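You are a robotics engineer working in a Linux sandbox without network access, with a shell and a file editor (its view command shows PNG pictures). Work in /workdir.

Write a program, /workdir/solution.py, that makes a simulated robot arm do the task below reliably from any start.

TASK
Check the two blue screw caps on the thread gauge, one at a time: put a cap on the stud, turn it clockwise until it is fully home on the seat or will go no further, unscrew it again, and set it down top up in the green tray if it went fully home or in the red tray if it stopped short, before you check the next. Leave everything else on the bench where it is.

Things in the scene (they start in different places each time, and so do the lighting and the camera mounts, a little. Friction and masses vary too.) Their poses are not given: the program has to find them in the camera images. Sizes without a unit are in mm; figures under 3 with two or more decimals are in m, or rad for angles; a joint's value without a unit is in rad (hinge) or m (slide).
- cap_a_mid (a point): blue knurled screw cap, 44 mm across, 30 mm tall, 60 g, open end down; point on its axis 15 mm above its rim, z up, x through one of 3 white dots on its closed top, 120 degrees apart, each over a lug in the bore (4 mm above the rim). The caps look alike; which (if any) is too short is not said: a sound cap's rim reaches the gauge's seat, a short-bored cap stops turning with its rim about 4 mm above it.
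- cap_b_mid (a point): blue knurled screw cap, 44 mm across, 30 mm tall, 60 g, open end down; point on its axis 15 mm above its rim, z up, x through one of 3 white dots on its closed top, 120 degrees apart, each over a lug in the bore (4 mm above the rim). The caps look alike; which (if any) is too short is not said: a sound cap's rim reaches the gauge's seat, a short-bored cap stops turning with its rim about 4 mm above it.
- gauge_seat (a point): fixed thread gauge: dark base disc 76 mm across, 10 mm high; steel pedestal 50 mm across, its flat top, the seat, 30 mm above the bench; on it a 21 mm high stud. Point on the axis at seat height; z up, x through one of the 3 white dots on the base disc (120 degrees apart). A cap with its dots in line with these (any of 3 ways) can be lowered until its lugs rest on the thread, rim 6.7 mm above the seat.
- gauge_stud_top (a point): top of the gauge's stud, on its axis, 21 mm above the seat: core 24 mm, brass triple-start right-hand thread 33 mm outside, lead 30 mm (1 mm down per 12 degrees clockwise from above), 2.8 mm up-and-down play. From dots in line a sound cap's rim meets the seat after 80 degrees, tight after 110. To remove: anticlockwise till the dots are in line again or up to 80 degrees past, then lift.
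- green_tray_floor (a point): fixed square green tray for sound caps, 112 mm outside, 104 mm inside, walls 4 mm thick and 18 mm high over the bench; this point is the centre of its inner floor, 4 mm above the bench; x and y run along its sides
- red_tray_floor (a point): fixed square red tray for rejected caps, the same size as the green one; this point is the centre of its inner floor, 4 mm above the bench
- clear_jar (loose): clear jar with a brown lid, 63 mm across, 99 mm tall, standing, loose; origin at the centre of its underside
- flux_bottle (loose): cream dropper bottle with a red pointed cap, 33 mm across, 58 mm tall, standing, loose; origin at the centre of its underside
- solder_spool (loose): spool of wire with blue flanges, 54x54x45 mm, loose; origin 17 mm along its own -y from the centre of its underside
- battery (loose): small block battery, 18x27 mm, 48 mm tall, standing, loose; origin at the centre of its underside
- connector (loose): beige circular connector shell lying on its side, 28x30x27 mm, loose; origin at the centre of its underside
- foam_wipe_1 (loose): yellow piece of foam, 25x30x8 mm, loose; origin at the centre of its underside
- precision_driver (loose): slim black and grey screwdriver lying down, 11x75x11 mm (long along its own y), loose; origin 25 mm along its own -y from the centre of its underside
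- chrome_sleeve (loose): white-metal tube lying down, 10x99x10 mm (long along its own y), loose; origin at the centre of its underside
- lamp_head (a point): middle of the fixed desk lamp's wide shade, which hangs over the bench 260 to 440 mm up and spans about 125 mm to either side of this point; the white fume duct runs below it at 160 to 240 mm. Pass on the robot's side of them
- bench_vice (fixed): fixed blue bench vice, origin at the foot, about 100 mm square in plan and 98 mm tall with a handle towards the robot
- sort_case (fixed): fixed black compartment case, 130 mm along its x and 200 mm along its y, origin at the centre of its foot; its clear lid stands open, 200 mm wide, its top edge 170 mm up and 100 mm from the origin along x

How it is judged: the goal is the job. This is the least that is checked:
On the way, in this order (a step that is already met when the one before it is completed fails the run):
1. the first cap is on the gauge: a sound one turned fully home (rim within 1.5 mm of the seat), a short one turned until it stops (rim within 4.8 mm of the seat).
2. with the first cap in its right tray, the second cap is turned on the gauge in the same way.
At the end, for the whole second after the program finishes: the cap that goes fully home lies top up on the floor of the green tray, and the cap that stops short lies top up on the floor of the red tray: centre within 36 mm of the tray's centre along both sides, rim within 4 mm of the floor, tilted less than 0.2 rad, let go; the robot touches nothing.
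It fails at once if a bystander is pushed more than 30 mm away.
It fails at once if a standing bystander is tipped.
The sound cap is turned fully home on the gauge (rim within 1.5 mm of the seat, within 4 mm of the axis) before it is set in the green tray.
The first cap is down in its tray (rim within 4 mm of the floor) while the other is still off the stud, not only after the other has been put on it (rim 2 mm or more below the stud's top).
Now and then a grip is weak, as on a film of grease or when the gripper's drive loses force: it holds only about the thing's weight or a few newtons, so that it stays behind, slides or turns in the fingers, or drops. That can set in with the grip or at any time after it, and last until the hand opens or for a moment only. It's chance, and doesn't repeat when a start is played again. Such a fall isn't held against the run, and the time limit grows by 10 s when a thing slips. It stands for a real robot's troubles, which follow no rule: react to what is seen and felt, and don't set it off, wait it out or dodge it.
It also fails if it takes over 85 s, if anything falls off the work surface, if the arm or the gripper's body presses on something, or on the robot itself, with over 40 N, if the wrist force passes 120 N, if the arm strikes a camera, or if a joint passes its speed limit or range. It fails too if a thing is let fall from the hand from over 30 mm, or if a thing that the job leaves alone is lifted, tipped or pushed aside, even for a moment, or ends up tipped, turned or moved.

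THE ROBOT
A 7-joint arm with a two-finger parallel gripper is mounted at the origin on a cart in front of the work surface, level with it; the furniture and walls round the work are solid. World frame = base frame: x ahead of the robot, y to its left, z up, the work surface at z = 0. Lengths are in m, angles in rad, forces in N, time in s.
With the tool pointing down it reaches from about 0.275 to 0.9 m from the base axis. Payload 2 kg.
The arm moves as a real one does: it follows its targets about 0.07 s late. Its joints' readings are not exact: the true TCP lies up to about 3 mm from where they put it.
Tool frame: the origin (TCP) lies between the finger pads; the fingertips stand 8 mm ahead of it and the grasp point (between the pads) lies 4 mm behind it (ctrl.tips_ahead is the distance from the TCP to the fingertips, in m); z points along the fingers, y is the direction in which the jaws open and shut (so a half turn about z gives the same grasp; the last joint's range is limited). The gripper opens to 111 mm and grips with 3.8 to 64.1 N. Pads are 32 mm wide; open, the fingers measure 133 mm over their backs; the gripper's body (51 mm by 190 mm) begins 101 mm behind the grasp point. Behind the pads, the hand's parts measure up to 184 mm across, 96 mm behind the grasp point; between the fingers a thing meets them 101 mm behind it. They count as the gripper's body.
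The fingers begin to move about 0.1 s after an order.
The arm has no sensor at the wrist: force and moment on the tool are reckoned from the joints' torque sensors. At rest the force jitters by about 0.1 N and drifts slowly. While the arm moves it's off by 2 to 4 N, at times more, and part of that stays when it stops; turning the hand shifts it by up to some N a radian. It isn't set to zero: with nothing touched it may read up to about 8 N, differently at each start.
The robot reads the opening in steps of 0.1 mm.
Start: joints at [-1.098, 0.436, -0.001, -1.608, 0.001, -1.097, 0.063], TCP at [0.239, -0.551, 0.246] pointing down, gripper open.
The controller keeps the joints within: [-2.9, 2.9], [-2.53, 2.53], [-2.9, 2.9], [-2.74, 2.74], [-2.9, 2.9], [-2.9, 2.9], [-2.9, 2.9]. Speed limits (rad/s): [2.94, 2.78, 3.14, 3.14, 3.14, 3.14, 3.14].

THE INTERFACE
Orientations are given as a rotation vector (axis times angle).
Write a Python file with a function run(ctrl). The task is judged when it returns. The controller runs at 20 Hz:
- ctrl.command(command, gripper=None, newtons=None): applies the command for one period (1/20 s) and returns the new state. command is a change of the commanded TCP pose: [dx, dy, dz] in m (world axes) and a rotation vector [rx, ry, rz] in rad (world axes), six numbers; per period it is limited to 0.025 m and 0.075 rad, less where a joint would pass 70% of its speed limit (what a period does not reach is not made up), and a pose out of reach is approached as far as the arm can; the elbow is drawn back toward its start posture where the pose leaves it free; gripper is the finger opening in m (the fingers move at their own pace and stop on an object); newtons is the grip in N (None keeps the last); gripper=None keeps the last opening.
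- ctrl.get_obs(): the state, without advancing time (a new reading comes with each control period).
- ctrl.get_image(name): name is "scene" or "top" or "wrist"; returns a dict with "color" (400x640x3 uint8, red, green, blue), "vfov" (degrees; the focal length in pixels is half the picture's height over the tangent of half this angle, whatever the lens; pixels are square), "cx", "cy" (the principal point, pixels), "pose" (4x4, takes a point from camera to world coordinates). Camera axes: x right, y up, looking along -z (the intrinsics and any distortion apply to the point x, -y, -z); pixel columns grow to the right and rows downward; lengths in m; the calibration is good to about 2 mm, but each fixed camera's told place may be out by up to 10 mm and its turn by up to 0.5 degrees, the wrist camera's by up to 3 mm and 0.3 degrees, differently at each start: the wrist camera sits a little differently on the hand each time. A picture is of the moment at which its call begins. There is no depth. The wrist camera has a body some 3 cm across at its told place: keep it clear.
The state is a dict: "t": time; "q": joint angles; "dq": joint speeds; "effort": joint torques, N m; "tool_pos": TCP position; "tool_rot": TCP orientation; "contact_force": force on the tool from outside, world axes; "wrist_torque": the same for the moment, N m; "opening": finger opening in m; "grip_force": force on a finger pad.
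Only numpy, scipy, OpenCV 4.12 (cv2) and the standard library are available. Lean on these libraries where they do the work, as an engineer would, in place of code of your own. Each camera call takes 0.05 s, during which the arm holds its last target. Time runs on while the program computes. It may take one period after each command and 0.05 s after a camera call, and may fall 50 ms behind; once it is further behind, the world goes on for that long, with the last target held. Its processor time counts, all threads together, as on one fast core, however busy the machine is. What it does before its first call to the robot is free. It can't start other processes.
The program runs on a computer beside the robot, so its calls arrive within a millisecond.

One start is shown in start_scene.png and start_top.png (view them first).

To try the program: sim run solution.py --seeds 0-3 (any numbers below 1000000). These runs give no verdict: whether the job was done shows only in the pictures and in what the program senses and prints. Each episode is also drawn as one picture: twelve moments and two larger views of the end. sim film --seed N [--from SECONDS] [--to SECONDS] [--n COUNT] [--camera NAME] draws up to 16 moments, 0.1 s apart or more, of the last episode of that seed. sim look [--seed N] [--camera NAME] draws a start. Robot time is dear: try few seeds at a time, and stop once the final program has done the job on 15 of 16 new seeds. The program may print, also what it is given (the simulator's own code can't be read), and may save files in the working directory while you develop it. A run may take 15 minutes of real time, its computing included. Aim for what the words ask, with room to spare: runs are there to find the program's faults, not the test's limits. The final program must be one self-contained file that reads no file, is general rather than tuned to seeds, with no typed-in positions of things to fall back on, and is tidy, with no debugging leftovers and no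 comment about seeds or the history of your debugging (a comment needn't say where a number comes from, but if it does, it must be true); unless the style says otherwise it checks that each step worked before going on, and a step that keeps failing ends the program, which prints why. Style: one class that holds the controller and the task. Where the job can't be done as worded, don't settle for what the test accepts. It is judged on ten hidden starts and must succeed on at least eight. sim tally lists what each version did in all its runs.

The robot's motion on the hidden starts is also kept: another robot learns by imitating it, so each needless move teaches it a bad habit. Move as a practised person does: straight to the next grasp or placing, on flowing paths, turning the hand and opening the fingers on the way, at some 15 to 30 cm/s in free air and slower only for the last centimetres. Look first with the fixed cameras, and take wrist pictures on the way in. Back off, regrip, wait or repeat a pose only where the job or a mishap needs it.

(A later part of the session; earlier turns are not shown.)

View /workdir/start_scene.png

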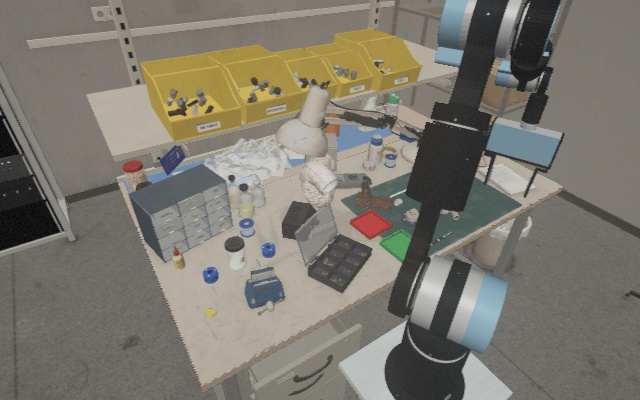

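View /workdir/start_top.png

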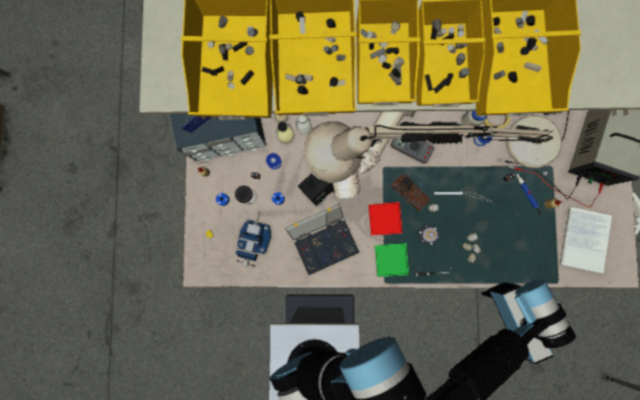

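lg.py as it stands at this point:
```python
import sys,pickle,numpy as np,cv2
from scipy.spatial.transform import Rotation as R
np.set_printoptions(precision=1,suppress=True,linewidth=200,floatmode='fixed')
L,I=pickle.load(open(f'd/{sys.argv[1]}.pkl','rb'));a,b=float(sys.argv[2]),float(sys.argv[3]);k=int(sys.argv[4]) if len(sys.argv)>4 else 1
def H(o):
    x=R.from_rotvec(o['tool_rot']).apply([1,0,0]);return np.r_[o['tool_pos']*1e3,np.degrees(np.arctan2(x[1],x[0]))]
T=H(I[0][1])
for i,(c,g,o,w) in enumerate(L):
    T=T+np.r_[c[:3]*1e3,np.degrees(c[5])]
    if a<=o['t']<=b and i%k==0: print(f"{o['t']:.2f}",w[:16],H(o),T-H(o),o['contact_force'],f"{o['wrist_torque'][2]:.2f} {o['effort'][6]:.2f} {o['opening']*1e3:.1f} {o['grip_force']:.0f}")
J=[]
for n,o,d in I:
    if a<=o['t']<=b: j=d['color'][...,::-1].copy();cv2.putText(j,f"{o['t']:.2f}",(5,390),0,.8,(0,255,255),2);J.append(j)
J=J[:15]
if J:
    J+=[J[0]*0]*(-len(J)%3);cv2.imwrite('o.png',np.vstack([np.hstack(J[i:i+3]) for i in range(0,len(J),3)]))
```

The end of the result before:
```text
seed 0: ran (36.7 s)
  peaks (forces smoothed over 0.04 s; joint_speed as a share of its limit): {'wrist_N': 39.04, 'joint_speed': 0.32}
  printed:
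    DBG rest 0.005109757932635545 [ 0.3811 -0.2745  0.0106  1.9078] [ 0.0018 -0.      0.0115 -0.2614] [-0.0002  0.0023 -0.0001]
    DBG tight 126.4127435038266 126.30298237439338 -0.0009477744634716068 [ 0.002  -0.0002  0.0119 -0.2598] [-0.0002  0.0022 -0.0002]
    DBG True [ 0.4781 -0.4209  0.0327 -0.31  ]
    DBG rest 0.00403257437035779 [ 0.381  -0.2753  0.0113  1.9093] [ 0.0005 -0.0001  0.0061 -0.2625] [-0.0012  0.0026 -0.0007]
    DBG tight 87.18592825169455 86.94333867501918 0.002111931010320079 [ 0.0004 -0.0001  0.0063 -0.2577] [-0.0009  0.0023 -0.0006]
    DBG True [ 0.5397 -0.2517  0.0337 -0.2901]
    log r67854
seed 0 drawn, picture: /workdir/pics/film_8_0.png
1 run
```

```bash
cd /workdir; python3 lg.py r67854 0 10 5;python3 lg.py r67854 10 18.5 1;python3 lg.py r67854 18.5 28 5; python3 lg.py r67854 28 34 1; python3 lg.py r67854 18 37 >/dev/null
```

View /workdir/o.png

```text
0.10 travel<pick [ 238.6 -550.5  246.5  -66.6] [ 0.4  0.9 -0.1  0.1] [ 2.2  2.9 -5.0] 0.13 0.05 111.1 0
0.35 travel<pick [ 245.6 -531.7  243.1  -63.4] [ 6.8 12.7 -0.6  2.1] [ 0.2  1.1 -4.8] 0.06 -0.03 70.8 0
0.60 travel<pick [ 272.8 -471.5  236.8  -53.6] [ 7.8 16.2 -2.4  2.8] [ 0.1  2.7 -5.9] 0.12 0.02 66.0 0
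0.85 travel<pick [ 302.3 -405.3  229.1  -42.6] [ 7.3 15.8 -3.0  2.7] [-0.9  2.5 -4.5] 0.13 0.04 66.0 0
1.15 travel<pick [ 336.5 -328.5  219.8  -29.7] [ 7.7 18.0 -3.3  3.0] [-3.2  0.4 -5.4] 0.16 0.07 66.0 0
1.50 travel<pick [ 376.2 -233.2  211.6  -14.2] [ 6.8 16.0 -1.1  2.8] [-4.9  1.6 -5.5] 0.22 0.13 66.0 0
1.75 travel<pick [ 402.6 -166.6  210.8   -3.3] [ 6.7 16.8 -0.8  2.7] [-5.3  0.6 -6.6] 0.25 0.16 66.0 0
2.00 travel<pick [429.6 -99.6 211.3   7.7] [ 8.2 16.3 -1.3  2.7] [-6.9 -0.6 -6.4] 0.31 0.22 66.0 0
2.25 travel<pick [465.0 -36.4 211.8  18.8] [11.2 14.2 -1.8  2.7] [-8.4 -2.4 -5.2] 0.37 0.30 66.0 0
2.50 travel<pick [510.5  19.9 211.6  29.8] [12.3 13.2 -1.6  2.7] [-7.4 -4.4 -6.6] 0.38 0.28 66.0 0
2.75 travel<pick [558.4  74.0 211.1  40.7] [12.3 13.4 -2.2  2.7] [-7.9 -5.8 -5.4] 0.45 0.35 66.0 0
3.05 travel<pick [611.5 135.7 189.5  52.6] [  3.5   4.5 -16.7   2.1] [-5.0 -5.3 -4.4] 0.38 0.26 66.0 0
3.35 travel<pick [614.7 148.1 107.9  57.2] [  1.0  -2.0 -21.7  -0.1] [-7.3 -7.6 -3.5] 0.50 0.59 66.0 0
3.65 travel<pick [615.1 146.9  34.5  57.3] [ 1.0 -1.1 -6.7 -0.1] [-7.0 -7.3 -6.9] 0.47 0.37 66.0 0
3.90 set_jaws<pick [615.5 146.0  17.7  57.3] [ 0.7 -0.1 -0.6 -0.1] [-6.9 -7.8 -5.7] 0.49 0.40 66.0 0
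4.15 set_jaws<pick [616.7 145.8  18.5  57.3] [-0.6  0.0 -1.5 -0.0] [-7.3 -6.9 -5.9] 0.48 0.38 43.7 45
4.50 travel<put_on_st [615.0 145.4  36.7  57.2] [ 1.1  0.4 16.0 -0.0] [-5.6 -7.7 -7.5] 0.48 0.37 43.7 45
4.75 travel<put_on_st [616.1 145.5 106.0  57.1] [-0.7 -0.1 17.1 -0.0] [-6.5 -7.7 -6.6] 0.47 0.38 43.7 45
5.00 travel<put_on_st [607.8 142.4 176.9  56.2] [-13.7  -8.0  17.0  -1.3] [-5.3 -6.2 -7.1] 0.49 0.51 43.7 45
5.30 travel<put_on_st [544.1 107.3 211.2  49.9] [-16.7  -8.4  -1.6  -1.6] [-6.0 -5.8 -6.4] 0.38 0.47 43.7 45
5.55 travel<put_on_st [482.5  70.2 211.8  43.5] [-13.3 -13.2  -1.8  -1.9] [-7.1 -4.2 -5.8] 0.38 0.47 43.7 45
5.85 travel<put_on_st [440.6  -1.8 212.2  35.2] [ -4.6 -19.9  -2.2  -2.0] [-7.4 -3.3 -6.5] 0.35 0.25 43.7 45
6.10 travel<put_on_st [427.9 -74.4 211.8  28.5] [ -3.0 -18.5  -1.9  -1.7] [-7.4 -1.7 -6.9] 0.36 0.26 43.7 45
6.35 travel<put_on_st [ 417.0 -145.9  211.6   22.1] [ -4.7 -18.0  -1.8  -1.7] [-6.5 -1.7 -5.7] 0.30 0.22 43.7 45
6.60 travel<put_on_st [ 399.5 -215.8  208.7   15.7] [ -6.3 -17.0  -5.8  -1.7] [-6.9 -1.7 -5.0] 0.32 0.22 43.7 45
6.90 travel<put_on_st [ 381.4 -272.4  159.7   10.4] [ -1.3   0.5 -23.3   0.1] [-7.3 -1.4 -2.6] 0.30 0.23 43.7 45
7.20 travel<put_on_st [ 379.7 -275.3   89.8   10.3] [-0.1  0.9 -8.5  0.1] [-6.1 -0.1 -5.9] 0.30 0.22 43.7 45
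7.50 lower<put_on_stu [ 379.8 -275.0   73.1   10.3] [-0.9  0.8 -2.6 -0.0] [-5.7 -1.6 -5.9] 0.26 0.37 43.7 45
7.75 lower<put_on_stu [ 379.0 -274.4   66.6   10.3] [-0.6 -0.2 -2.3  0.0] [-5.4 -0.6 -6.3] 0.25 0.33 43.7 45
8.00 lower<put_on_stu [ 378.9 -274.9   59.5   10.3] [ 0.2  0.2 -1.5  0.0] [-5.7 -0.8 -5.7] 0.27 0.36 43.7 45
8.25 lower<put_on_stu [ 379.6 -274.9   54.2   10.3] [-0.3  0.1  0.5  0.0] [-5.6  3.8 26.8] 0.13 0.22 43.7 45
8.55 twist<screw_down [ 379.1 -274.6   55.2    7.7] [ 0.1  0.0  0.2 -1.9] [-5.7 -0.2 -5.3] 0.28 0.38 43.7 45
8.80 twist<screw_down [ 378.9 -274.3   54.6    0.2] [ 0.4 -0.0  0.1 -1.9] [-5.3  0.0 -5.2] 0.26 0.36 43.7 45
9.05 twist<screw_down [ 379.0 -274.0   54.0   -7.3] [ 0.3  0.0  0.1 -1.9] [-6.0 -0.1 -5.0] 0.28 0.38 43.7 45
9.30 twist<screw_down [ 379.0 -273.8   53.3  -14.8] [ 0.4  0.0  0.1 -1.9] [-4.7  0.9 -4.1] 0.23 0.33 43.7 45
9.55 twist<screw_down [ 379.1 -273.6   52.7  -22.3] [ 0.4  0.0  0.1 -1.9] [-3.6  1.5 -4.7] 0.20 0.29 43.7 45
9.80 twist<screw_down [ 379.2 -273.3   52.1  -29.8] [ 0.5  0.0  0.2 -1.9] [-2.9  1.2 -4.6] 0.14 0.26 43.7 45
10.00 twist<screw_down [ 379.2 -273.1   51.6  -35.8] [ 0.5  0.0  0.2 -1.9] [-2.6  1.2 -3.9] 0.13 0.24 43.7 45
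10.05 twist<screw_down [ 379.3 -273.1   51.4  -37.3] [ 0.5  0.0  0.2 -1.9] [-2.7  2.2 -3.8] 0.18 0.28 43.7 45
10.10 twist<screw_down [ 379.3 -273.1   51.3  -38.8] [ 0.5  0.0  0.2 -1.9] [-2.0  2.6 -3.6] 0.17 0.27 43.7 45
10.15 twist<screw_down [ 379.3 -273.0   51.2  -40.3] [ 0.5 -0.0  0.2 -1.9] [-1.3  3.0 -3.8] 0.16 0.27 43.7 45
10.20 twist<screw_down [ 379.3 -272.9   51.1  -41.8] [ 0.5 -0.0  0.2 -1.9] [-1.5  2.5 -4.3] 0.15 0.25 43.7 45
10.25 twist<screw_down [ 379.4 -272.9   50.9  -43.3] [ 0.6 -0.0  0.2 -1.9] [-1.2  2.5 -4.3] 0.14 0.24 43.7 45
10.30 twist<screw_down [ 379.4 -272.9   50.8  -44.8] [ 0.6 -0.0  0.2 -1.9] [-0.6  2.3 -4.3] 0.12 0.23 43.7 45
10.35 twist<screw_down [ 379.4 -272.8   50.7  -46.3] [ 0.6 -0.0  0.2 -1.9] [-0.9  2.3 -4.2] 0.13 0.23 43.7 45
10.40 twist<screw_down [ 379.5 -272.8   50.5  -47.8] [ 0.6 -0.1  0.2 -1.9] [-0.6  3.0 -4.3] 0.15 0.25 43.7 45
10.45 twist<screw_down [ 379.5 -272.7   50.4  -49.3] [ 0.6 -0.1  0.2 -1.9] [-0.5  3.4 -4.7] 0.16 0.27 43.7 45
10.50 twist<screw_down [ 379.5 -272.7   50.3  -50.8] [ 0.6 -0.1  0.2 -1.9] [-0.3  3.6 -4.5] 0.17 0.27 43.7 45
10.55 twist<screw_down [ 379.6 -272.7   50.1  -52.3] [ 0.6 -0.1  0.2 -1.9] [-0.4  3.5 -4.4] 0.18 0.28 43.7 45
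10.60 twist<screw_down [ 379.6 -272.6   50.0  -53.8] [ 0.6 -0.1  0.2 -1.9] [ 0.2  3.3 -4.3] 0.16 0.26 43.7 45
10.65 twist<screw_down [ 379.6 -272.6   49.9  -55.3] [ 0.6 -0.1  0.2 -1.9] [ 0.6  3.1 -4.3] 0.14 0.24 43.7 45
10.70 twist<screw_down [ 379.7 -272.5   49.8  -56.8] [ 0.7 -0.1  0.2 -1.9] [ 0.9  3.3 -4.3] 0.13 0.25 43.7 45
10.75 twist<screw_down [ 379.7 -272.5   49.6  -58.3] [ 0.7 -0.1  0.2 -1.9] [ 0.4  3.3 -4.3] 0.14 0.26 43.7 45
10.80 twist<screw_down [ 379.7 -272.5   49.5  -59.8] [ 0.7 -0.1  0.2 -1.9] [ 0.7  3.3 -4.3] 0.16 0.26 43.7 45
10.85 twist<screw_down [ 379.8 -272.4   49.4  -61.3] [ 0.7 -0.1  0.2 -1.9] [ 0.8  3.6 -4.0] 0.17 0.27 43.7 45
10.90 twist<screw_down [ 379.8 -272.4   49.2  -62.8] [ 0.7 -0.1  0.2 -1.9] [ 1.1  3.6 -4.3] 0.18 0.27 43.7 45
10.95 twist<screw_down [ 379.9 -272.4   49.1  -64.3] [ 0.7 -0.1  0.3 -1.9] [ 1.4  3.6 -5.0] 0.17 0.27 43.7 45
11.00 twist<screw_down [ 379.9 -272.3   49.0  -65.8] [ 0.7 -0.2  0.3 -1.9] [ 1.8  3.6 -5.5] 0.16 0.27 43.7 45
11.05 twist<screw_down [ 379.9 -272.3   48.8  -67.3] [ 0.7 -0.2  0.3 -1.9] [ 2.0  3.3 -5.2] 0.14 0.26 43.7 45
11.10 twist<screw_down [ 380.0 -272.3   48.7  -68.8] [ 0.7 -0.2  0.3 -1.9] [ 1.6  2.7 -5.7] 0.13 0.24 43.7 45
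11.15 twist<screw_down [ 380.1 -272.3   48.6  -70.3] [ 0.7 -0.2  0.3 -1.9] [ 1.5  2.8 -5.8] 0.14 0.24 43.7 45
11.20 twist<screw_down [ 380.1 -272.3   48.5  -71.8] [ 0.7 -0.2  0.3 -1.9] [ 1.7  2.9 -6.2] 0.14 0.25 43.7 45
11.25 twist<screw_down [ 380.2 -272.2   48.3  -73.3] [ 0.7 -0.2  0.3 -1.9] [ 1.7  2.6 -6.0] 0.12 0.24 43.7 45
11.30 twist<screw_down [ 380.2 -272.2   48.2  -74.8] [ 0.8 -0.2  0.3 -1.9] [ 1.5  2.6 -5.9] 0.14 0.24 43.7 45
11.35 twist<screw_down [ 380.3 -272.2   48.1  -76.3] [ 0.7 -0.2  0.3 -1.9] [ 1.5  2.9 -6.3] 0.14 0.26 43.7 45
11.40 twist<screw_down [ 380.3 -272.2   48.0  -77.8] [ 0.8 -0.2  0.2 -1.9] [ 1.9  2.9 -1.7] 0.16 0.27 43.7 45
11.45 twist<screw_down [ 380.4 -272.3   48.0  -79.3] [ 0.7 -0.1  0.1 -1.9] [ 2.4  2.8 -1.9] 0.16 0.27 43.7 45
11.50 twist<screw_down [ 380.6 -272.4   48.0  -80.8] [ 0.6  0.1  0.0 -1.9] [ 2.5  2.9 -0.7] 0.17 0.28 43.7 45
11.55 twist<screw_down [ 380.7 -272.6   47.9  -82.3] [ 0.6  0.2 -0.1 -1.9] [3.0 3.2 1.3] 0.20 0.31 43.7 45
11.60 twist<screw_down [ 380.9 -272.7   47.9  -83.8] [ 0.5  0.3 -0.2 -1.9] [3.0 3.0 3.0] 0.20 0.31 43.7 45
11.65 twist<screw_down [ 381.0 -272.8   47.9  -85.3] [ 0.5  0.4 -0.2 -1.9] [3.3 2.9 3.9] 0.20 0.31 43.7 45
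11.70 twist<screw_down [ 381.2 -272.9   47.9  -86.8] [ 0.4  0.5 -0.2 -1.9] [3.8 2.5 3.5] 0.20 0.31 43.7 45
11.75 twist<screw_down [ 381.3 -272.9   47.9  -88.3] [ 0.4  0.5 -0.2 -1.9] [4.2 1.9 3.4] 0.19 0.30 43.7 45
11.80 twist<screw_down [ 381.4 -273.0   47.9  -89.8] [ 0.4  0.6 -0.3 -1.9] [4.7 2.2 3.4] 0.21 0.33 43.7 45
11.85 twist<screw_down [ 381.5 -273.0   47.9  -91.3] [ 0.5  0.6 -0.3 -1.9] [4.6 1.7 3.5] 0.20 0.31 43.7 45
11.90 twist<screw_down [ 381.7 -273.0   47.9  -92.8] [ 0.5  0.6 -0.3 -1.9] [5.4 1.6 3.7] 0.22 0.33 43.7 45
11.95 twist<screw_down [ 381.8 -273.0   47.9  -94.3] [ 0.5  0.6 -0.3 -1.9] [5.8 1.7 4.0] 0.24 0.34 43.7 45
12.00 twist<screw_down [ 382.0 -273.0   47.9  -95.8] [ 0.5  0.6 -0.3 -1.9] [5.4 1.3 3.9] 0.22 0.33 43.7 45
12.05 twist<screw_down [ 382.1 -273.1   47.9  -97.3] [ 0.5  0.7 -0.3 -1.9] [5.1 1.1 3.8] 0.21 0.32 43.7 45
12.10 twist<screw_down [ 382.3 -273.1   47.9  -98.8] [ 0.5  0.7 -0.3 -1.9] [5.3 0.9 4.3] 0.22 0.32 43.7 45
12.15 twist<screw_down [ 382.5 -273.1   47.9 -100.3] [ 0.5  0.7 -0.3 -1.9] [5.9 0.9 4.4] 0.22 0.34 43.7 45
12.20 twist<screw_down [ 382.6 -273.1   47.9 -101.8] [ 0.6  0.7 -0.3 -1.9] [5.5 1.0 4.1] 0.24 0.34 43.7 45
12.25 twist<screw_down [ 382.8 -273.1   47.9 -103.3] [ 0.6  0.7 -0.3 -1.9] [5.1 1.2 4.4] 0.24 0.35 43.7 45
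12.30 twist<screw_down [ 382.9 -273.1   47.9 -104.8] [ 0.6  0.6 -0.3 -1.9] [4.5 1.2 4.4] 0.25 0.36 43.7 45
12.35 twist<screw_down [ 382.9 -273.1   47.9 -106.3] [ 0.8  0.6 -0.3 -1.9] [4.3 1.3 5.3] 0.27 0.37 43.7 45
12.40 twist<screw_down [ 382.9 -273.0   47.9 -107.8] [ 0.9  0.5 -0.3 -1.9] [3.5 0.8 5.3] 0.25 0.36 43.7 45
12.45 twist<screw_down [ 382.8 -273.0   47.9 -109.3] [ 1.1  0.4 -0.2 -1.9] [3.7 0.8 4.9] 0.27 0.40 43.7 45
12.50 twist<screw_down [ 382.7 -272.9   47.9 -110.8] [ 1.3  0.4 -0.2 -1.9] [4.8 0.7 5.1] 0.33 0.46 43.7 45
12.55 twist<screw_down [ 382.8 -272.9   47.9 -112.2] [ 1.4  0.3 -0.2 -2.0] [4.6 0.5 4.6] 0.37 0.49 43.7 45
12.60 twist<screw_down [ 382.9 -272.9   47.9 -113.7] [ 1.4  0.3 -0.2 -2.0] [5.1 0.4 3.8] 0.42 0.52 43.7 45
12.65 twist<screw_down [ 383.0 -272.9   47.9 -115.2] [ 1.5  0.3 -0.2 -2.0] [4.7 0.0 3.6] 0.49 0.60 43.7 45
12.70 twist<screw_down [ 383.1 -273.0   47.9 -116.7] [ 1.5  0.3 -0.2 -2.0] [ 4.7 -0.2  3.9] 0.54 0.65 43.7 45
12.75 twist<screw_down [ 383.2 -273.0   47.9 -118.2] [ 1.5  0.3 -0.2 -2.0] [ 4.4 -0.2  4.6] 0.60 0.71 43.7 45
12.80 twist<screw_down [ 383.3 -273.1   47.9 -119.6] [ 1.5  0.4 -0.1 -2.1] [ 5.1 -0.2  3.9] 0.70 0.81 43.7 45
12.85 twist<screw_down [ 383.4 -273.1   47.9 -121.1] [ 1.6  0.4 -0.1 -2.1] [ 4.5 -1.1  4.0] 0.75 0.86 43.7 45
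12.90 screw_down<check [ 383.3 -273.2   47.9 -122.1] [ 1.7  0.4 -0.1  1.0] [4.6 0.2 9.2] 0.52 0.51 43.7 45
13.00 twist<unscrew [ 383.3 -273.1   47.9 -120.8] [1.7 0.4 0.4 2.7] [ 4.1  1.0 13.1] 0.04 -0.12 43.7 45
13.05 twist<unscrew [ 383.4 -272.9   47.9 -118.7] [1.6 0.3 1.0 3.6] [ 5.5  2.0 12.5] 0.05 -0.09 43.7 45
13.10 twist<unscrew [ 383.6 -272.6   47.9 -115.8] [1.4 0.0 1.6 3.7] [ 5.0  0.3 -1.5] 0.19 0.07 43.7 45
13.15 twist<unscrew [ 383.5 -272.1   48.1 -112.8] [ 1.6 -0.4  1.7  3.7] [  3.2  -3.1 -13.1] 0.23 0.10 43.7 45
13.20 twist<unscrew [ 383.0 -271.7   48.2 -109.8] [ 2.0 -0.7  1.6  3.7] [  2.7  -2.7 -12.5] 0.17 0.06 43.7 45
13.25 twist<unscrew [ 382.7 -271.6   48.4 -106.9] [ 2.3 -0.8  1.5  3.8] [  2.2  -2.0 -12.8] 0.12 0.01 43.7 45
13.30 twist<unscrew [ 382.6 -271.7   48.6 -103.9] [ 2.3 -0.8  1.4  3.8] [  3.2  -1.6 -10.0] 0.10 -0.01 43.7 45
13.35 twist<unscrew [ 382.8 -271.8   48.7 -100.9] [ 2.0 -0.6  1.3  3.8] [ 2.2 -0.3 -7.4] 0.10 -0.01 43.7 45
13.40 twist<unscrew [ 382.7 -271.8   48.9  -97.9] [ 2.0 -0.6  1.4  3.8] [ 0.9  0.5 -7.5] 0.11 -0.01 43.7 45
13.45 twist<unscrew [ 382.6 -271.8   49.0  -94.9] [ 2.1 -0.6  1.4  3.8] [ 0.5  1.3 -7.2] 0.13 0.01 43.7 45
13.50 twist<unscrew [ 382.4 -271.8   49.2  -91.9] [ 2.1 -0.5  1.5  3.8] [ 0.5  1.5 -7.3] 0.15 0.03 43.7 45
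13.55 twist<unscrew [ 382.3 -271.8   49.4  -88.9] [ 2.2 -0.6  1.5  3.8] [ 0.6  1.9 -7.4] 0.16 0.04 43.7 45
13.60 twist<unscrew [ 382.2 -271.8   49.7  -85.9] [ 2.2 -0.6  1.4  3.8] [ 0.9  1.2 -7.1] 0.11 0.01 43.7 45
13.65 twist<unscrew [ 382.0 -271.7   49.9  -82.9] [ 2.3 -0.6  1.4  3.8] [ 0.1  0.5 -8.2] 0.07 -0.05 43.7 45
13.70 twist<unscrew [ 381.8 -271.7   50.1  -79.9] [ 2.3 -0.7  1.4  3.8] [ 0.1  1.0 -8.2] 0.09 -0.03 43.7 45
13.75 twist<unscrew [ 381.7 -271.7   50.3  -76.9] [ 2.4 -0.6  1.4  3.8] [ 0.8  1.4 -7.8] 0.11 -0.00 43.7 45
13.80 twist<unscrew [ 381.6 -271.8   50.5  -73.9] [ 2.3 -0.6  1.4  3.8] [ 0.3  1.6 -7.6] 0.12 0.01 43.7 45
13.85 twist<unscrew [ 381.6 -271.9   50.7  -70.9] [ 2.2 -0.5  1.4  3.8] [-0.6  2.0 -6.9] 0.14 0.02 43.7 45
13.90 twist<unscrew [ 381.6 -272.0   50.9  -67.9] [ 2.2 -0.5  1.4  3.8] [-1.6  2.7 -7.2] 0.17 0.06 43.7 45
13.95 twist<unscrew [ 381.5 -272.1   51.1  -64.9] [ 2.1 -0.4  1.4  3.8] [-2.9  2.2 -7.9] 0.15 0.03 43.7 45
14.00 twist<unscrew [ 381.4 -272.1   51.3  -61.9] [ 2.2 -0.4  1.4  3.8] [-2.2  2.6 -7.4] 0.17 0.05 43.7 45
14.05 twist<unscrew [ 381.3 -272.2   51.5  -58.9] [ 2.2 -0.4  1.4  3.8] [-2.6  2.8 -7.5] 0.17 0.05 43.7 45
14.10 twist<unscrew [ 381.2 -272.2   51.7  -55.9] [ 2.2 -0.4  1.4  3.8] [-3.1  2.5 -6.7] 0.16 0.04 43.7 45
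14.15 twist<unscrew [ 381.1 -272.2   52.0  -52.9] [ 2.2 -0.5  1.4  3.8] [-3.5  2.8 -7.1] 0.16 0.04 43.7 45
14.20 twist<unscrew [ 380.9 -272.3   52.2  -49.9] [ 2.3 -0.5  1.4  3.8] [-3.9  1.9 -6.8] 0.14 0.02 43.7 45
14.25 twist<unscrew [ 380.9 -272.4   52.4  -46.9] [ 2.3 -0.4  1.4  3.8] [-4.1  2.1 -6.4] 0.16 0.03 43.7 45
14.30 twist<unscrew [ 380.9 -272.5   52.6  -43.9] [ 2.2 -0.4  1.4  3.8] [-4.7  1.7 -6.5] 0.15 0.04 43.7 45
14.35 twist<unscrew [ 380.9 -272.6   52.9  -40.9] [ 2.1 -0.3  1.4  3.8] [-4.4  1.5 -6.7] 0.15 0.04 43.7 45
14.40 twist<unscrew [ 380.8 -272.7   53.2  -37.9] [ 2.1 -0.3  1.4  3.8] [-4.6  0.5 -6.3] 0.12 0.01 43.7 45
14.45 twist<unscrew [ 380.8 -272.8   53.4  -34.9] [ 2.1 -0.3  1.3  3.8] [-5.3  0.5 -6.4] 0.14 0.02 43.7 45
14.50 twist<unscrew [ 380.7 -272.9   53.7  -31.9] [ 2.1 -0.3  1.3  3.8] [-5.6  0.9 -5.9] 0.16 0.04 43.7 45
14.55 twist<unscrew [ 380.6 -273.0   53.9  -28.9] [ 2.1 -0.3  1.4  3.8] [-6.6  0.4 -6.5] 0.18 0.05 43.7 45
14.60 twist<unscrew [ 380.6 -273.0   54.1  -25.9] [ 2.1 -0.4  1.4  3.8] [-6.4  0.3 -6.9] 0.16 0.04 43.7 45
14.65 twist<unscrew [ 380.5 -273.1   54.3  -22.9] [ 2.1 -0.4  1.4  3.8] [-6.7  0.5 -7.4] 0.17 0.04 43.7 45
14.70 twist<unscrew [ 380.5 -273.1   54.5  -19.9] [ 2.1 -0.4  1.4  3.8] [-7.1  0.6 -7.1] 0.20 0.07 43.7 45
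14.75 twist<unscrew [ 380.5 -273.3   54.8  -16.9] [ 2.1 -0.4  1.4  3.8] [-7.6  0.3 -7.0] 0.19 0.08 43.7 45
14.80 twist<unscrew [ 380.5 -273.4   55.0  -13.9] [ 2.1 -0.4  1.4  3.8] [-7.8  0.3 -6.5] 0.19 0.07 43.7 45
14.85 twist<unscrew [ 380.5 -273.5   55.2  -10.9] [ 2.0 -0.3  1.4  3.8] [-7.8 -0.4 -6.5] 0.20 0.09 43.7 45
14.90 twist<unscrew [ 380.5 -273.6   55.4   -7.9] [ 2.0 -0.3  1.4  3.8] [-8.5 -0.8 -6.7] 0.20 0.07 43.7 45
14.95 twist<unscrew [ 380.4 -273.7   55.6   -4.9] [ 2.0 -0.3  1.4  3.8] [-8.5 -0.9 -6.9] 0.23 0.10 43.7 45
15.00 twist<unscrew [ 380.5 -273.9   55.8   -1.9] [ 2.0 -0.3  1.4  3.8] [-9.3 -1.1 -6.9] 0.26 0.13 43.7 45
15.05 twist<unscrew [ 380.5 -274.0   56.1    1.1] [ 2.0 -0.3  1.4  3.8] [-9.5 -1.8 -6.0] 0.27 0.14 43.7 45
15.10 twist<unscrew [ 380.4 -274.0   56.3    4.1] [ 2.0 -0.3  1.5  3.8] [-9.9 -1.5 -6.0] 0.30 0.17 43.7 45
15.15 twist<unscrew [ 380.5 -274.1   56.5    7.1] [ 2.0 -0.3  1.5  3.8] [-10.5  -2.3  -6.3] 0.34 0.21 43.7 45
< truncated lines 141-220 >
....6] [ 0.3  0.2 -0.7 -0.0] [-5.9 -8.3 -5.0] 0.48 0.39 59.7 0
22.70 travel<put_on_st [585.7 346.0  17.8  71.6] [-0.4 -0.3  2.7 -0.0] [-5.3 -8.2 -6.3] 0.48 0.38 43.7 45
23.00 travel<put_on_st [584.0 344.5  59.2  71.6] [ 1.2  1.1 20.5 -0.0] [ -6.2 -10.3  -5.9] 0.55 0.46 43.7 45
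23.25 travel<put_on_st [584.8 344.8 135.8  71.4] [-2.1 -1.4 16.1 -0.1] [-6.0 -8.5 -5.6] 0.51 0.43 43.7 45
23.55 travel<put_on_st [559.3 322.1 204.9  68.2] [-17.6 -15.2   5.2  -1.6] [-3.1 -6.5 -5.0] 0.46 0.56 43.6 45
23.80 travel<put_on_st [502.3 270.6 217.8  61.9] [-14.3 -12.3  -2.8  -1.6] [-6.0 -7.4 -5.9] 0.47 0.56 43.6 45
24.05 travel<put_on_st [449.8 220.5 216.7  55.6] [-11.5 -14.7  -1.6  -1.8] [-6.1 -6.3 -7.2] 0.41 0.51 43.6 45
24.35 travel<put_on_st [415.1 146.2 217.5  47.9] [ -1.8 -22.2  -2.4  -2.1] [-6.3 -5.7 -5.5] 0.39 0.29 43.6 45
24.60 travel<put_on_st [414.8  71.1 217.1  41.1] [  0.0 -19.4  -1.9  -1.7] [-7.3 -3.6 -5.4] 0.40 0.29 43.6 45
24.85 travel<put_on_st [417.6  -1.6 217.2  34.8] [  0.5 -19.0  -2.0  -1.7] [-7.4 -4.3 -5.8] 0.40 0.30 43.6 45
25.10 travel<put_on_st [421.0 -74.1 217.1  28.5] [ -0.7 -18.9  -1.9  -1.7] [-7.6 -2.6 -6.2] 0.37 0.28 43.6 45
25.35 travel<put_on_st [ 418.0 -146.6  216.7   22.2] [ -4.2 -18.3  -1.7  -1.7] [-6.9 -1.6 -6.2] 0.33 0.24 43.6 45
25.60 travel<put_on_st [ 401.0 -216.9  214.2   15.8] [ -6.5 -17.3  -5.6  -1.7] [-6.2 -1.8 -5.1] 0.29 0.20 43.6 45
25.90 travel<put_on_st [ 382.3 -274.7  166.1   10.5] [ -1.2   1.2 -24.1   0.1] [-6.9 -1.9 -4.4] 0.29 0.22 43.6 45
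26.20 travel<put_on_st [ 380.5 -276.1   95.2   10.4] [-0.0  0.8 -8.4  0.1] [-7.0 -2.3 -6.1] 0.32 0.23 43.6 45
26.50 lower<put_on_stu [ 381.3 -275.2   79.1   10.4] [-1.2  0.2 -2.7  0.0] [-7.7 -1.9 -5.4] 0.35 0.44 43.6 45
26.75 lower<put_on_stu [ 380.0 -275.4   72.5   10.4] [-0.3  0.0 -2.3  0.0] [-7.1 -2.3 -5.9] 0.32 0.42 43.6 45
27.00 lower<put_on_stu [ 380.3 -275.3   65.5   10.4] [ 0.1  0.1 -1.6  0.0] [-7.4 -1.7 -5.5] 0.34 0.43 43.6 45
27.25 lower<put_on_stu [ 380.4 -275.4   59.6   10.4] [ 0.0  0.1 -1.9  0.0] [-8.0  2.1 24.7] 0.21 0.30 43.6 45
27.55 twist<screw_down [ 380.5 -275.7   60.1    9.3] [-0.0  0.4  0.3 -1.8] [-6.5 -1.4 -3.1] 0.30 0.41 43.6 45
27.80 twist<screw_down [ 379.9 -275.3   59.4    1.9] [ 0.6  0.0  0.2 -1.9] [-6.9 -0.1 -2.6] 0.31 0.41 43.6 45
28.00 twist<screw_down [ 380.1 -275.2   58.9   -4.1] [ 0.5  0.1  0.2 -1.9] [-6.9  1.0 -1.7] 0.31 0.42 43.6 45
28.05 twist<screw_down [ 380.1 -275.2   58.8   -5.6] [ 0.5  0.1  0.2 -1.9] [-6.3  1.2 -2.4] 0.29 0.40 43.6 45
28.10 twist<screw_down [ 380.1 -275.2   58.7   -7.1] [ 0.5  0.1  0.2 -1.9] [-5.6  1.3 -1.4] 0.26 0.37 43.6 45
28.15 twist<screw_down [ 380.1 -275.2   58.5   -8.6] [ 0.4  0.1  0.2 -1.9] [-5.5  1.7 -2.6] 0.27 0.37 43.6 45
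28.20 twist<screw_down [ 380.1 -275.1   58.4  -10.1] [ 0.4  0.0  0.2 -1.9] [-5.6  1.6 -3.3] 0.27 0.37 43.6 45
28.25 twist<screw_down [ 380.1 -275.1   58.3  -11.6] [ 0.4  0.0  0.2 -1.9] [-5.4  1.7 -3.4] 0.27 0.37 43.6 45
28.30 twist<screw_down [ 380.1 -275.1   58.1  -13.1] [ 0.5  0.0  0.3 -1.9] [-5.2  2.1 -2.7] 0.25 0.36 43.6 45
28.35 twist<screw_down [ 380.1 -275.1   58.0  -14.6] [ 0.5  0.0  0.3 -1.9] [-4.4  1.9 -2.5] 0.22 0.32 43.6 45
28.40 twist<screw_down [ 380.1 -275.1   57.9  -16.1] [ 0.5  0.0  0.3 -1.9] [-4.1  2.3 -2.0] 0.22 0.32 43.6 45
28.45 twist<screw_down [ 380.1 -275.0   57.8  -17.6] [ 0.5  0.0  0.3 -1.9] [-4.1  2.7 -2.0] 0.22 0.32 43.6 45
28.50 twist<screw_down [ 380.1 -275.0   57.7  -19.1] [ 0.5  0.0  0.2 -1.9] [-3.8  2.4 -1.3] 0.21 0.31 43.6 45
28.55 twist<screw_down [ 380.1 -275.0   57.5  -20.6] [ 0.5  0.0  0.2 -1.9] [-3.6  2.1 -2.0] 0.18 0.29 43.6 45
28.60 twist<screw_down [ 380.2 -275.0   57.4  -22.1] [ 0.5  0.0  0.2 -1.9] [-3.1  2.6 -3.2] 0.18 0.29 43.6 45
28.65 twist<screw_down [ 380.2 -275.0   57.3  -23.6] [ 0.5  0.0  0.2 -1.9] [-2.1  3.1 -1.9] 0.17 0.27 43.6 45
28.70 twist<screw_down [ 380.2 -275.0   57.2  -25.1] [ 0.4  0.0  0.2 -1.9] [-2.7  3.8  0.9] 0.19 0.31 43.6 45
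28.75 twist<screw_down [ 380.2 -275.1   57.2  -26.6] [ 0.4  0.1  0.1 -1.9] [-2.9  4.1  2.6] 0.21 0.31 43.6 45
28.80 twist<screw_down [ 380.3 -275.2   57.1  -28.1] [ 0.4  0.2  0.0 -1.9] [-3.0  4.4  3.3] 0.22 0.33 43.6 45
28.85 twist<screw_down [ 380.3 -275.3   57.1  -29.6] [ 0.3  0.3 -0.1 -1.9] [-3.3  4.7  4.2] 0.25 0.36 43.6 45
28.90 twist<screw_down [ 380.4 -275.4   57.1  -31.1] [ 0.3  0.5 -0.1 -1.9] [-3.5  3.9  5.6] 0.22 0.32 43.6 45
28.95 twist<screw_down [ 380.5 -275.5   57.1  -32.6] [ 0.2  0.6 -0.2 -1.9] [-3.0  3.7  6.0] 0.21 0.32 43.6 45
29.00 twist<screw_down [ 380.5 -275.5   57.1  -34.1] [ 0.2  0.6 -0.2 -1.9] [-2.8  3.5  5.9] 0.21 0.31 43.6 45
29.05 twist<screw_down [ 380.6 -275.6   57.1  -35.6] [ 0.2  0.7 -0.2 -1.9] [-2.8  3.6  5.2] 0.20 0.31 43.6 45
29.10 twist<screw_down [ 380.6 -275.6   57.1  -37.1] [ 0.1  0.7 -0.2 -1.9] [-2.5  2.9  5.7] 0.17 0.28 43.6 45
29.15 twist<screw_down [ 380.7 -275.6   57.1  -38.6] [ 0.1  0.8 -0.2 -1.9] [-2.4  2.8  6.0] 0.17 0.27 43.6 45
29.20 twist<screw_down [ 380.7 -275.7   57.1  -40.1] [ 0.1  0.8 -0.2 -1.9] [-2.3  3.0  6.1] 0.18 0.29 43.6 45
29.25 twist<screw_down [ 380.7 -275.7   57.1  -41.6] [ 0.1  0.9 -0.3 -1.9] [-2.1  3.0  5.8] 0.16 0.27 43.6 45
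29.30 twist<screw_down [ 380.8 -275.7   57.1  -43.1] [ 0.0  0.9 -0.3 -1.9] [-1.7  3.1  5.6] 0.16 0.28 43.6 45
29.35 twist<screw_down [ 380.8 -275.7   57.1  -44.6] [ 0.0  0.9 -0.3 -1.9] [-1.6  3.4  6.7] 0.18 0.29 43.6 45
29.40 twist<screw_down [ 380.8 -275.7   57.1  -46.1] [ 0.0  0.9 -0.3 -1.9] [-1.5  3.3  6.0] 0.18 0.28 43.6 45
29.45 twist<screw_down [ 380.8 -275.8   57.1  -47.6] [ 0.0  1.0 -0.3 -1.9] [-1.1  3.3  5.8] 0.16 0.27 43.6 45
29.50 twist<screw_down [ 380.9 -275.8   57.1  -49.1] [ 0.0  1.0 -0.3 -1.9] [-1.0  3.4  6.2] 0.16 0.26 43.6 45
29.55 twist<screw_down [ 380.9 -275.8   57.1  -50.6] [-0.0  1.0 -0.3 -1.9] [-1.4  3.9  6.3] 0.21 0.31 43.6 45
29.60 twist<screw_down [ 380.9 -275.8   57.1  -52.1] [-0.0  1.0 -0.3 -1.9] [-1.3  3.6  5.9] 0.20 0.29 43.6 45
29.65 twist<screw_down [ 380.9 -275.8   57.1  -53.6] [-0.0  1.0 -0.3 -1.9] [-0.4  3.5  5.5] 0.17 0.28 43.6 45
29.70 twist<screw_down [ 381.0 -275.8   57.1  -55.1] [-0.0  1.0 -0.3 -1.9] [0.4 3.5 5.7] 0.15 0.27 43.6 45
29.75 twist<screw_down [ 381.0 -275.8   57.1  -56.6] [-0.0  1.0 -0.4 -1.9] [0.4 4.2 6.7] 0.18 0.29 43.6 45
29.80 twist<screw_down [ 381.0 -275.8   57.1  -58.1] [-0.0  1.0 -0.4 -1.9] [0.3 4.6 7.2] 0.22 0.32 43.6 45
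29.85 twist<screw_down [ 381.0 -275.8   57.1  -59.6] [-0.0  1.0 -0.3 -1.9] [0.8 4.7 7.0] 0.21 0.31 43.6 45
29.90 twist<screw_down [ 381.0 -275.7   57.1  -61.1] [-0.0  0.9 -0.3 -1.9] [0.3 5.1 6.7] 0.24 0.35 43.6 45
29.95 twist<screw_down [ 381.0 -275.6   57.1  -62.6] [ 0.0  0.8 -0.3 -2.0] [0.6 5.1 7.3] 0.24 0.34 43.6 45
30.00 twist<screw_down [ 380.9 -275.4   57.1  -64.1] [ 0.1  0.7 -0.3 -2.0] [0.9 5.3 7.6] 0.25 0.35 43.6 45
30.05 twist<screw_down [ 380.8 -275.2   57.1  -65.6] [ 0.2  0.5 -0.2 -2.0] [1.5 4.9 7.6] 0.22 0.33 43.6 45
30.10 twist<screw_down [ 380.8 -275.1   57.1  -67.1] [ 0.3  0.4 -0.2 -2.0] [1.4 4.7 7.2] 0.26 0.38 43.6 45
30.15 twist<screw_down [ 380.7 -275.1   57.1  -68.6] [ 0.3  0.3 -0.1 -2.0] [1.7 5.0 6.7] 0.34 0.45 43.6 45
30.20 twist<screw_down [ 380.7 -275.1   57.1  -70.0] [ 0.4  0.3 -0.1 -2.0] [1.7 4.9 6.1] 0.36 0.46 43.6 45
30.25 twist<screw_down [ 380.7 -275.1   57.0  -71.5] [ 0.4  0.3 -0.1 -2.0] [1.8 5.1 6.1] 0.39 0.50 43.6 45
30.30 twist<screw_down [ 380.7 -275.0   57.0  -73.0] [ 0.5  0.3 -0.1 -2.0] [2.7 4.8 6.5] 0.40 0.52 43.6 45
30.35 twist<screw_down [ 380.7 -275.0   57.0  -74.5] [ 0.5  0.3 -0.1 -2.1] [3.0 4.7 5.9] 0.45 0.57 43.6 45
30.40 twist<screw_down [ 380.7 -275.0   57.0  -76.0] [ 0.6  0.3 -0.1 -2.0] [3.0 4.6 6.0] 0.47 0.58 43.6 45
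30.45 twist<screw_down [ 380.7 -275.0   57.0  -77.5] [ 0.6  0.2 -0.1 -2.0] [3.1 4.4 6.4] 0.46 0.57 43.6 45
30.50 twist<screw_down [ 380.7 -275.0   57.0  -79.0] [ 0.7  0.2 -0.1 -2.1] [3.5 4.6 6.5] 0.50 0.66 43.6 45
30.55 twist<screw_down [ 380.8 -274.9   57.0  -80.4] [ 0.7  0.1 -0.1 -2.1] [3.4 4.5 7.0] 0.73 0.85 43.6 45
30.60 twist<screw_down [ 380.8 -274.8   57.0  -81.8] [ 0.7  0.1 -0.1 -2.2] [3.3 4.0 6.1] 0.91 1.03 43.6 45
30.65 screw_down<check [ 380.8 -274.9   56.9  -82.8] [ 0.8  0.1 -0.0  0.9] [ 3.6  5.2 10.4] 0.70 0.72 43.6 45
30.75 twist<unscrew [ 380.9 -274.9   56.9  -81.4] [0.7 0.2 0.5 2.5] [ 2.0  6.0 15.1] 0.26 0.11 43.6 45
30.80 twist<unscrew [ 380.9 -275.0   57.0  -79.3] [0.7 0.2 1.1 3.5] [ 2.8  5.6 13.4] 0.02 -0.10 43.6 45
30.85 twist<unscrew [ 381.0 -275.0   57.1  -76.5] [0.6 0.3 1.6 3.6] [ 2.0  2.0 -0.4] 0.06 -0.06 43.6 45
30.90 twist<unscrew [ 381.2 -275.0   57.2  -73.5] [0.4 0.2 1.7 3.6] [  2.2   0.1 -12.2] 0.14 0.02 43.6 45
30.95 twist<unscrew [ 381.4 -274.8   57.3  -70.5] [0.2 0.0 1.6 3.7] [  2.4   0.4 -16.7] 0.17 0.05 43.6 45
31.00 twist<unscrew [ 381.4 -274.6   57.4  -67.6] [ 0.3 -0.2  1.3  3.7] [  2.5   0.8 -14.5] 0.15 0.04 43.6 45
31.05 twist<unscrew [ 381.1 -274.5   57.4  -64.6] [ 0.5 -0.3  1.2  3.7] [ 1.6  2.0 -9.5] 0.11 0.00 43.6 45
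31.10 twist<unscrew [ 380.8 -274.4   57.4  -61.6] [ 0.8 -0.4  1.3  3.8] [ 0.5  3.3 -6.5] 0.14 0.03 43.6 45
31.15 twist<unscrew [ 380.7 -274.4   57.5  -58.6] [ 0.9 -0.4  1.4  3.8] [ 1.2  3.0 -5.8] 0.11 0.00 43.6 45
31.20 twist<unscrew [ 380.7 -274.5   57.6  -55.6] [ 0.9 -0.3  1.5  3.8] [ 0.7  3.4 -6.4] 0.13 0.02 43.6 45
31.25 twist<unscrew [ 380.7 -274.5   57.8  -52.6] [ 0.8 -0.3  1.4  3.8] [ 0.8  3.4 -6.7] 0.14 0.02 43.6 45
31.30 twist<unscrew [ 380.8 -274.5   58.0  -49.6] [ 0.7 -0.3  1.4  3.8] [ 0.2  3.3 -6.6] 0.13 0.02 43.6 45
31.35 twist<unscrew [ 380.8 -274.6   58.3  -46.6] [ 0.7 -0.2  1.3  3.8] [-0.5  3.0 -5.9] 0.13 0.02 43.6 45
31.40 twist<unscrew [ 380.9 -274.6   58.5  -43.6] [ 0.6 -0.2  1.3  3.8] [-0.8  3.3 -6.1] 0.15 0.04 43.6 45
31.45 twist<unscrew [ 380.9 -274.6   58.7  -40.6] [ 0.6 -0.2  1.3  3.8] [-1.6  3.0 -5.9] 0.17 0.05 43.6 45
31.50 twist<unscrew [ 380.9 -274.6   58.8  -37.6] [ 0.6 -0.2  1.3  3.8] [-2.3  2.8 -5.8] 0.17 0.04 43.6 45
31.55 twist<unscrew [ 380.9 -274.6   59.0  -34.6] [ 0.6 -0.2  1.3  3.8] [-3.0  2.8 -5.6] 0.18 0.08 43.6 45
31.60 twist<unscrew [ 380.9 -274.6   59.2  -31.6] [ 0.6 -0.2  1.3  3.8] [-3.3  2.6 -5.7] 0.20 0.08 43.6 45
31.65 twist<unscrew [ 380.9 -274.6   59.4  -28.6] [ 0.6 -0.2  1.3  3.8] [-3.6  2.3 -5.2] 0.21 0.08 43.6 45
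31.70 twist<unscrew [ 380.8 -274.6   59.6  -25.6] [ 0.6 -0.2  1.3  3.8] [-3.1  2.5 -5.8] 0.19 0.07 43.6 45
31.75 twist<unscrew [ 380.8 -274.7   59.8  -22.6] [ 0.6 -0.2  1.3  3.8] [-4.2  2.2 -5.4] 0.22 0.09 43.6 45
31.80 twist<unscrew [ 380.8 -274.7   60.0  -19.6] [ 0.6 -0.2  1.3  3.8] [-4.2  1.6 -5.2] 0.21 0.09 43.6 45
31.85 twist<unscrew [ 380.8 -274.7   60.2  -16.6] [ 0.6 -0.2  1.3  3.8] [-3.8  1.8 -5.5] 0.19 0.07 43.6 45
31.90 twist<unscrew [ 380.8 -274.7   60.4  -13.6] [ 0.6 -0.2  1.3  3.8] [-4.0  0.9 -5.7] 0.18 0.06 43.6 45
31.95 twist<unscrew [ 380.8 -274.7   60.6  -10.6] [ 0.6 -0.2  1.3  3.8] [-4.7  1.1 -5.7] 0.21 0.09 43.6 45
32.00 twist<unscrew [ 380.8 -274.7   60.8   -7.6] [ 0.6 -0.2  1.3  3.8] [-4.9  1.3 -5.9] 0.23 0.12 43.6 45
32.05 twist<unscrew [ 380.8 -274.7   61.0   -4.6] [ 0.6 -0.2  1.3  3.8] [-5.6  0.9 -5.4] 0.26 0.15 43.6 45
32.10 twist<unscrew [ 380.8 -274.8   61.2   -1.6] [ 0.6 -0.2  1.3  3.8] [-5.5  0.4 -5.9] 0.26 0.14 43.6 45
32.15 twist<unscrew [ 380.8 -274.8   61.4    1.4] [ 0.6 -0.2  1.3  3.8] [-6.1 -0.4 -5.6] 0.29 0.16 43.6 45
32.20 twist<unscrew [ 380.8 -274.8   61.5    4.4] [ 0.6 -0.3  1.3  3.8] [-6.5 -0.4 -5.9] 0.30 0.18 43.6 45
32.25 twist<unscrew [ 380.8 -274.8   61.7    7.4] [ 0.6 -0.3  1.3  3.8] [-6.6 -0.8 -6.0] 0.30 0.19 43.6 45
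32.30 twist<unscrew [ 380.7 -274.8   61.9   10.4] [ 0.6 -0.3  1.3  3.8] [-6.4 -0.8 -5.7] 0.31 0.18 43.6 45
32.35 twist<unscrew [ 380.8 -274.8   62.1   13.4] [ 0.5 -0.3  1.3  3.8] [-7.5 -0.7 -5.6] 0.35 0.23 43.6 45
32.40 twist<unscrew [ 380.8 -274.9   62.3   16.4] [ 0.5 -0.3  1.3  3.8] [-6.9 -0.9 -5.9] 0.33 0.20 43.6 45
32.45 twist<unscrew [ 380.8 -274.9   62.5   19.4] [ 0.5 -0.2  1.3  3.8] [-7.1 -1.9 -6.9] 0.34 0.22 43.6 45
32.55 travel<unscrew [ 381.0 -274.9   62.9   22.8] [ 0.3 -0.2  1.9  0.4] [-7.4 -2.5 -6.9] 0.38 0.30 43.6 45
32.60 travel<unscrew [ 380.7 -275.2   63.5   23.1] [0.6 0.1 4.0 0.1] [-7.2 -3.5 -7.0] 0.38 0.29 43.6 45
32.65 travel<unscrew [ 379.7 -274.9   65.0   23.1] [ 1.6 -0.2  6.7  0.0] [-7.4 -3.9 -6.8] 0.38 0.27 43.6 45
32.70 travel<unscrew [ 379.1 -274.6   68.1   23.1] [ 2.2 -0.5  7.6  0.1] [-7.5 -2.9 -6.6] 0.36 0.26 43.6 45
32.75 travel<unscrew [ 379.5 -274.6   72.7   23.1] [ 1.8 -0.5  6.3  0.0] [-7.6 -2.7 -5.1] 0.37 0.28 43.6 45
32.80 travel<unscrew [ 380.7 -275.0   77.5   23.2] [ 0.6 -0.2  4.1 -0.0] [-8.0 -3.1 -5.2] 0.40 0.31 43.6 45
32.85 travel<unscrew [ 381.8 -275.3   81.6   23.2] [-0.5  0.2  2.2 -0.1] [-8.6 -2.7 -4.9] 0.42 0.34 43.6 45
32.90 travel<set_down [ 382.3 -275.4   84.7   23.2] [ 0.1  0.5  1.9 -0.2] [-8.8 -2.8 -5.0] 0.43 0.35 43.6 45
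32.95 travel<set_down [ 382.5 -275.2   87.3   23.0] [ 2.0  0.6  3.8 -0.4] [-8.9 -3.2 -5.9] 0.43 0.54 43.6 45
33.00 travel<set_down [ 383.3 -274.6   90.6   22.5] [ 8.6  1.2  8.5 -1.0] [-9.8 -2.7 -6.2] 0.41 0.54 43.6 45
33.10 travel<set_down [ 392.7 -274.0  100.2   21.1] [12.7  2.8  3.7 -1.8] [-9.4 -2.5 -5.0] 0.41 0.60 43.6 45
33.15 travel<set_down [ 400.6 -273.0  104.3   19.5] [17.0  3.8  0.4 -2.0] [-9.5 -2.0 -5.7] 0.37 0.50 43.6 45
33.20 travel<set_down [ 412.8 -271.7  107.8   17.6] [18.6  4.8 -2.9 -2.3] [-8.8 -2.5 -4.1] 0.36 0.51 43.6 45
33.25 travel<set_down [ 427.7 -270.0  109.4   15.6] [17.8  5.4 -4.5 -2.5] [-7.2 -2.1 -5.1] 0.34 0.48 43.6 45
33.30 travel<set_down [ 442.8 -267.2  109.4   13.5] [16.9  5.0 -4.4 -2.6] [-6.0 -1.3 -4.9] 0.30 0.43 43.6 45
33.35 travel<set_down [ 457.4 -263.9  108.4   11.4] [16.4  4.0 -3.4 -2.8] [-6.0 -1.2 -5.9] 0.30 0.43 43.6 45
33.40 travel<set_down [ 471.6 -260.6  107.4    9.3] [16.4  3.0 -2.4 -2.8] [-6.8 -0.5 -5.4] 0.32 0.44 43.6 45
33.45 travel<set_down [ 485.7 -257.7  106.7    7.1] [16.1  2.4 -1.9 -2.8] [-6.9 -0.2 -6.1] 0.32 0.45 43.6 45
33.50 travel<set_down [ 499.6 -255.2  106.2    5.0] [14.2  1.8 -2.3 -2.6] [-6.8  0.7 -6.0] 0.35 0.46 43.6 45
33.55 travel<set_down [ 512.7 -253.0  105.5    3.2] [11.0  1.3 -3.9 -2.3] [-6.0 -0.2 -6.1] 0.32 0.42 43.6 45
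33.60 travel<set_down [ 524.1 -251.1  103.7    1.5] [  8.8   0.9 -10.2  -2.1] [-5.3 -0.4 -4.3] 0.28 0.38 43.6 45
33.70 travel<set_down [ 537.5 -248.1   93.6   -0.2] [  0.3  -2.0 -14.0  -1.2] [-4.9  1.2 -3.8] 0.28 0.38 43.6 45
33.75 travel<set_down [ 539.8 -248.0   85.7   -0.7] [ -1.0  -2.4 -17.4  -0.7] [-5.8  1.1 -4.5] 0.28 0.36 43.6 45
33.80 travel<set_down [ 541.9 -249.1   75.3   -1.1] [ -2.8  -1.4 -16.4  -0.4] [-4.6  0.2 -4.4] 0.26 0.35 43.6 45
33.85 travel<set_down [ 541.9 -249.6   64.0   -1.2] [ -2.7  -1.0 -12.7  -0.3] [-5.2 -0.6 -4.8] 0.27 0.36 43.6 45
33.90 travel<set_down [ 540.5 -249.4   54.0   -1.3] [-1.3 -1.2 -8.6 -0.2] [-5.9 -0.8 -5.1] 0.26 0.35 43.6 45
33.95 travel<set_down [ 539.3 -249.2   46.2   -1.3] [-0.0 -1.4 -5.5 -0.1] [-6.5 -0.5 -6.1] 0.28 0.36 43.6 45
34.00 travel<set_down [ 538.8 -249.4   40.8   -1.4] [ 0.5 -1.3 -3.6 -0.1] [-5.9 -0.4 -6.4] 0.26 0.27 43.6 45
```

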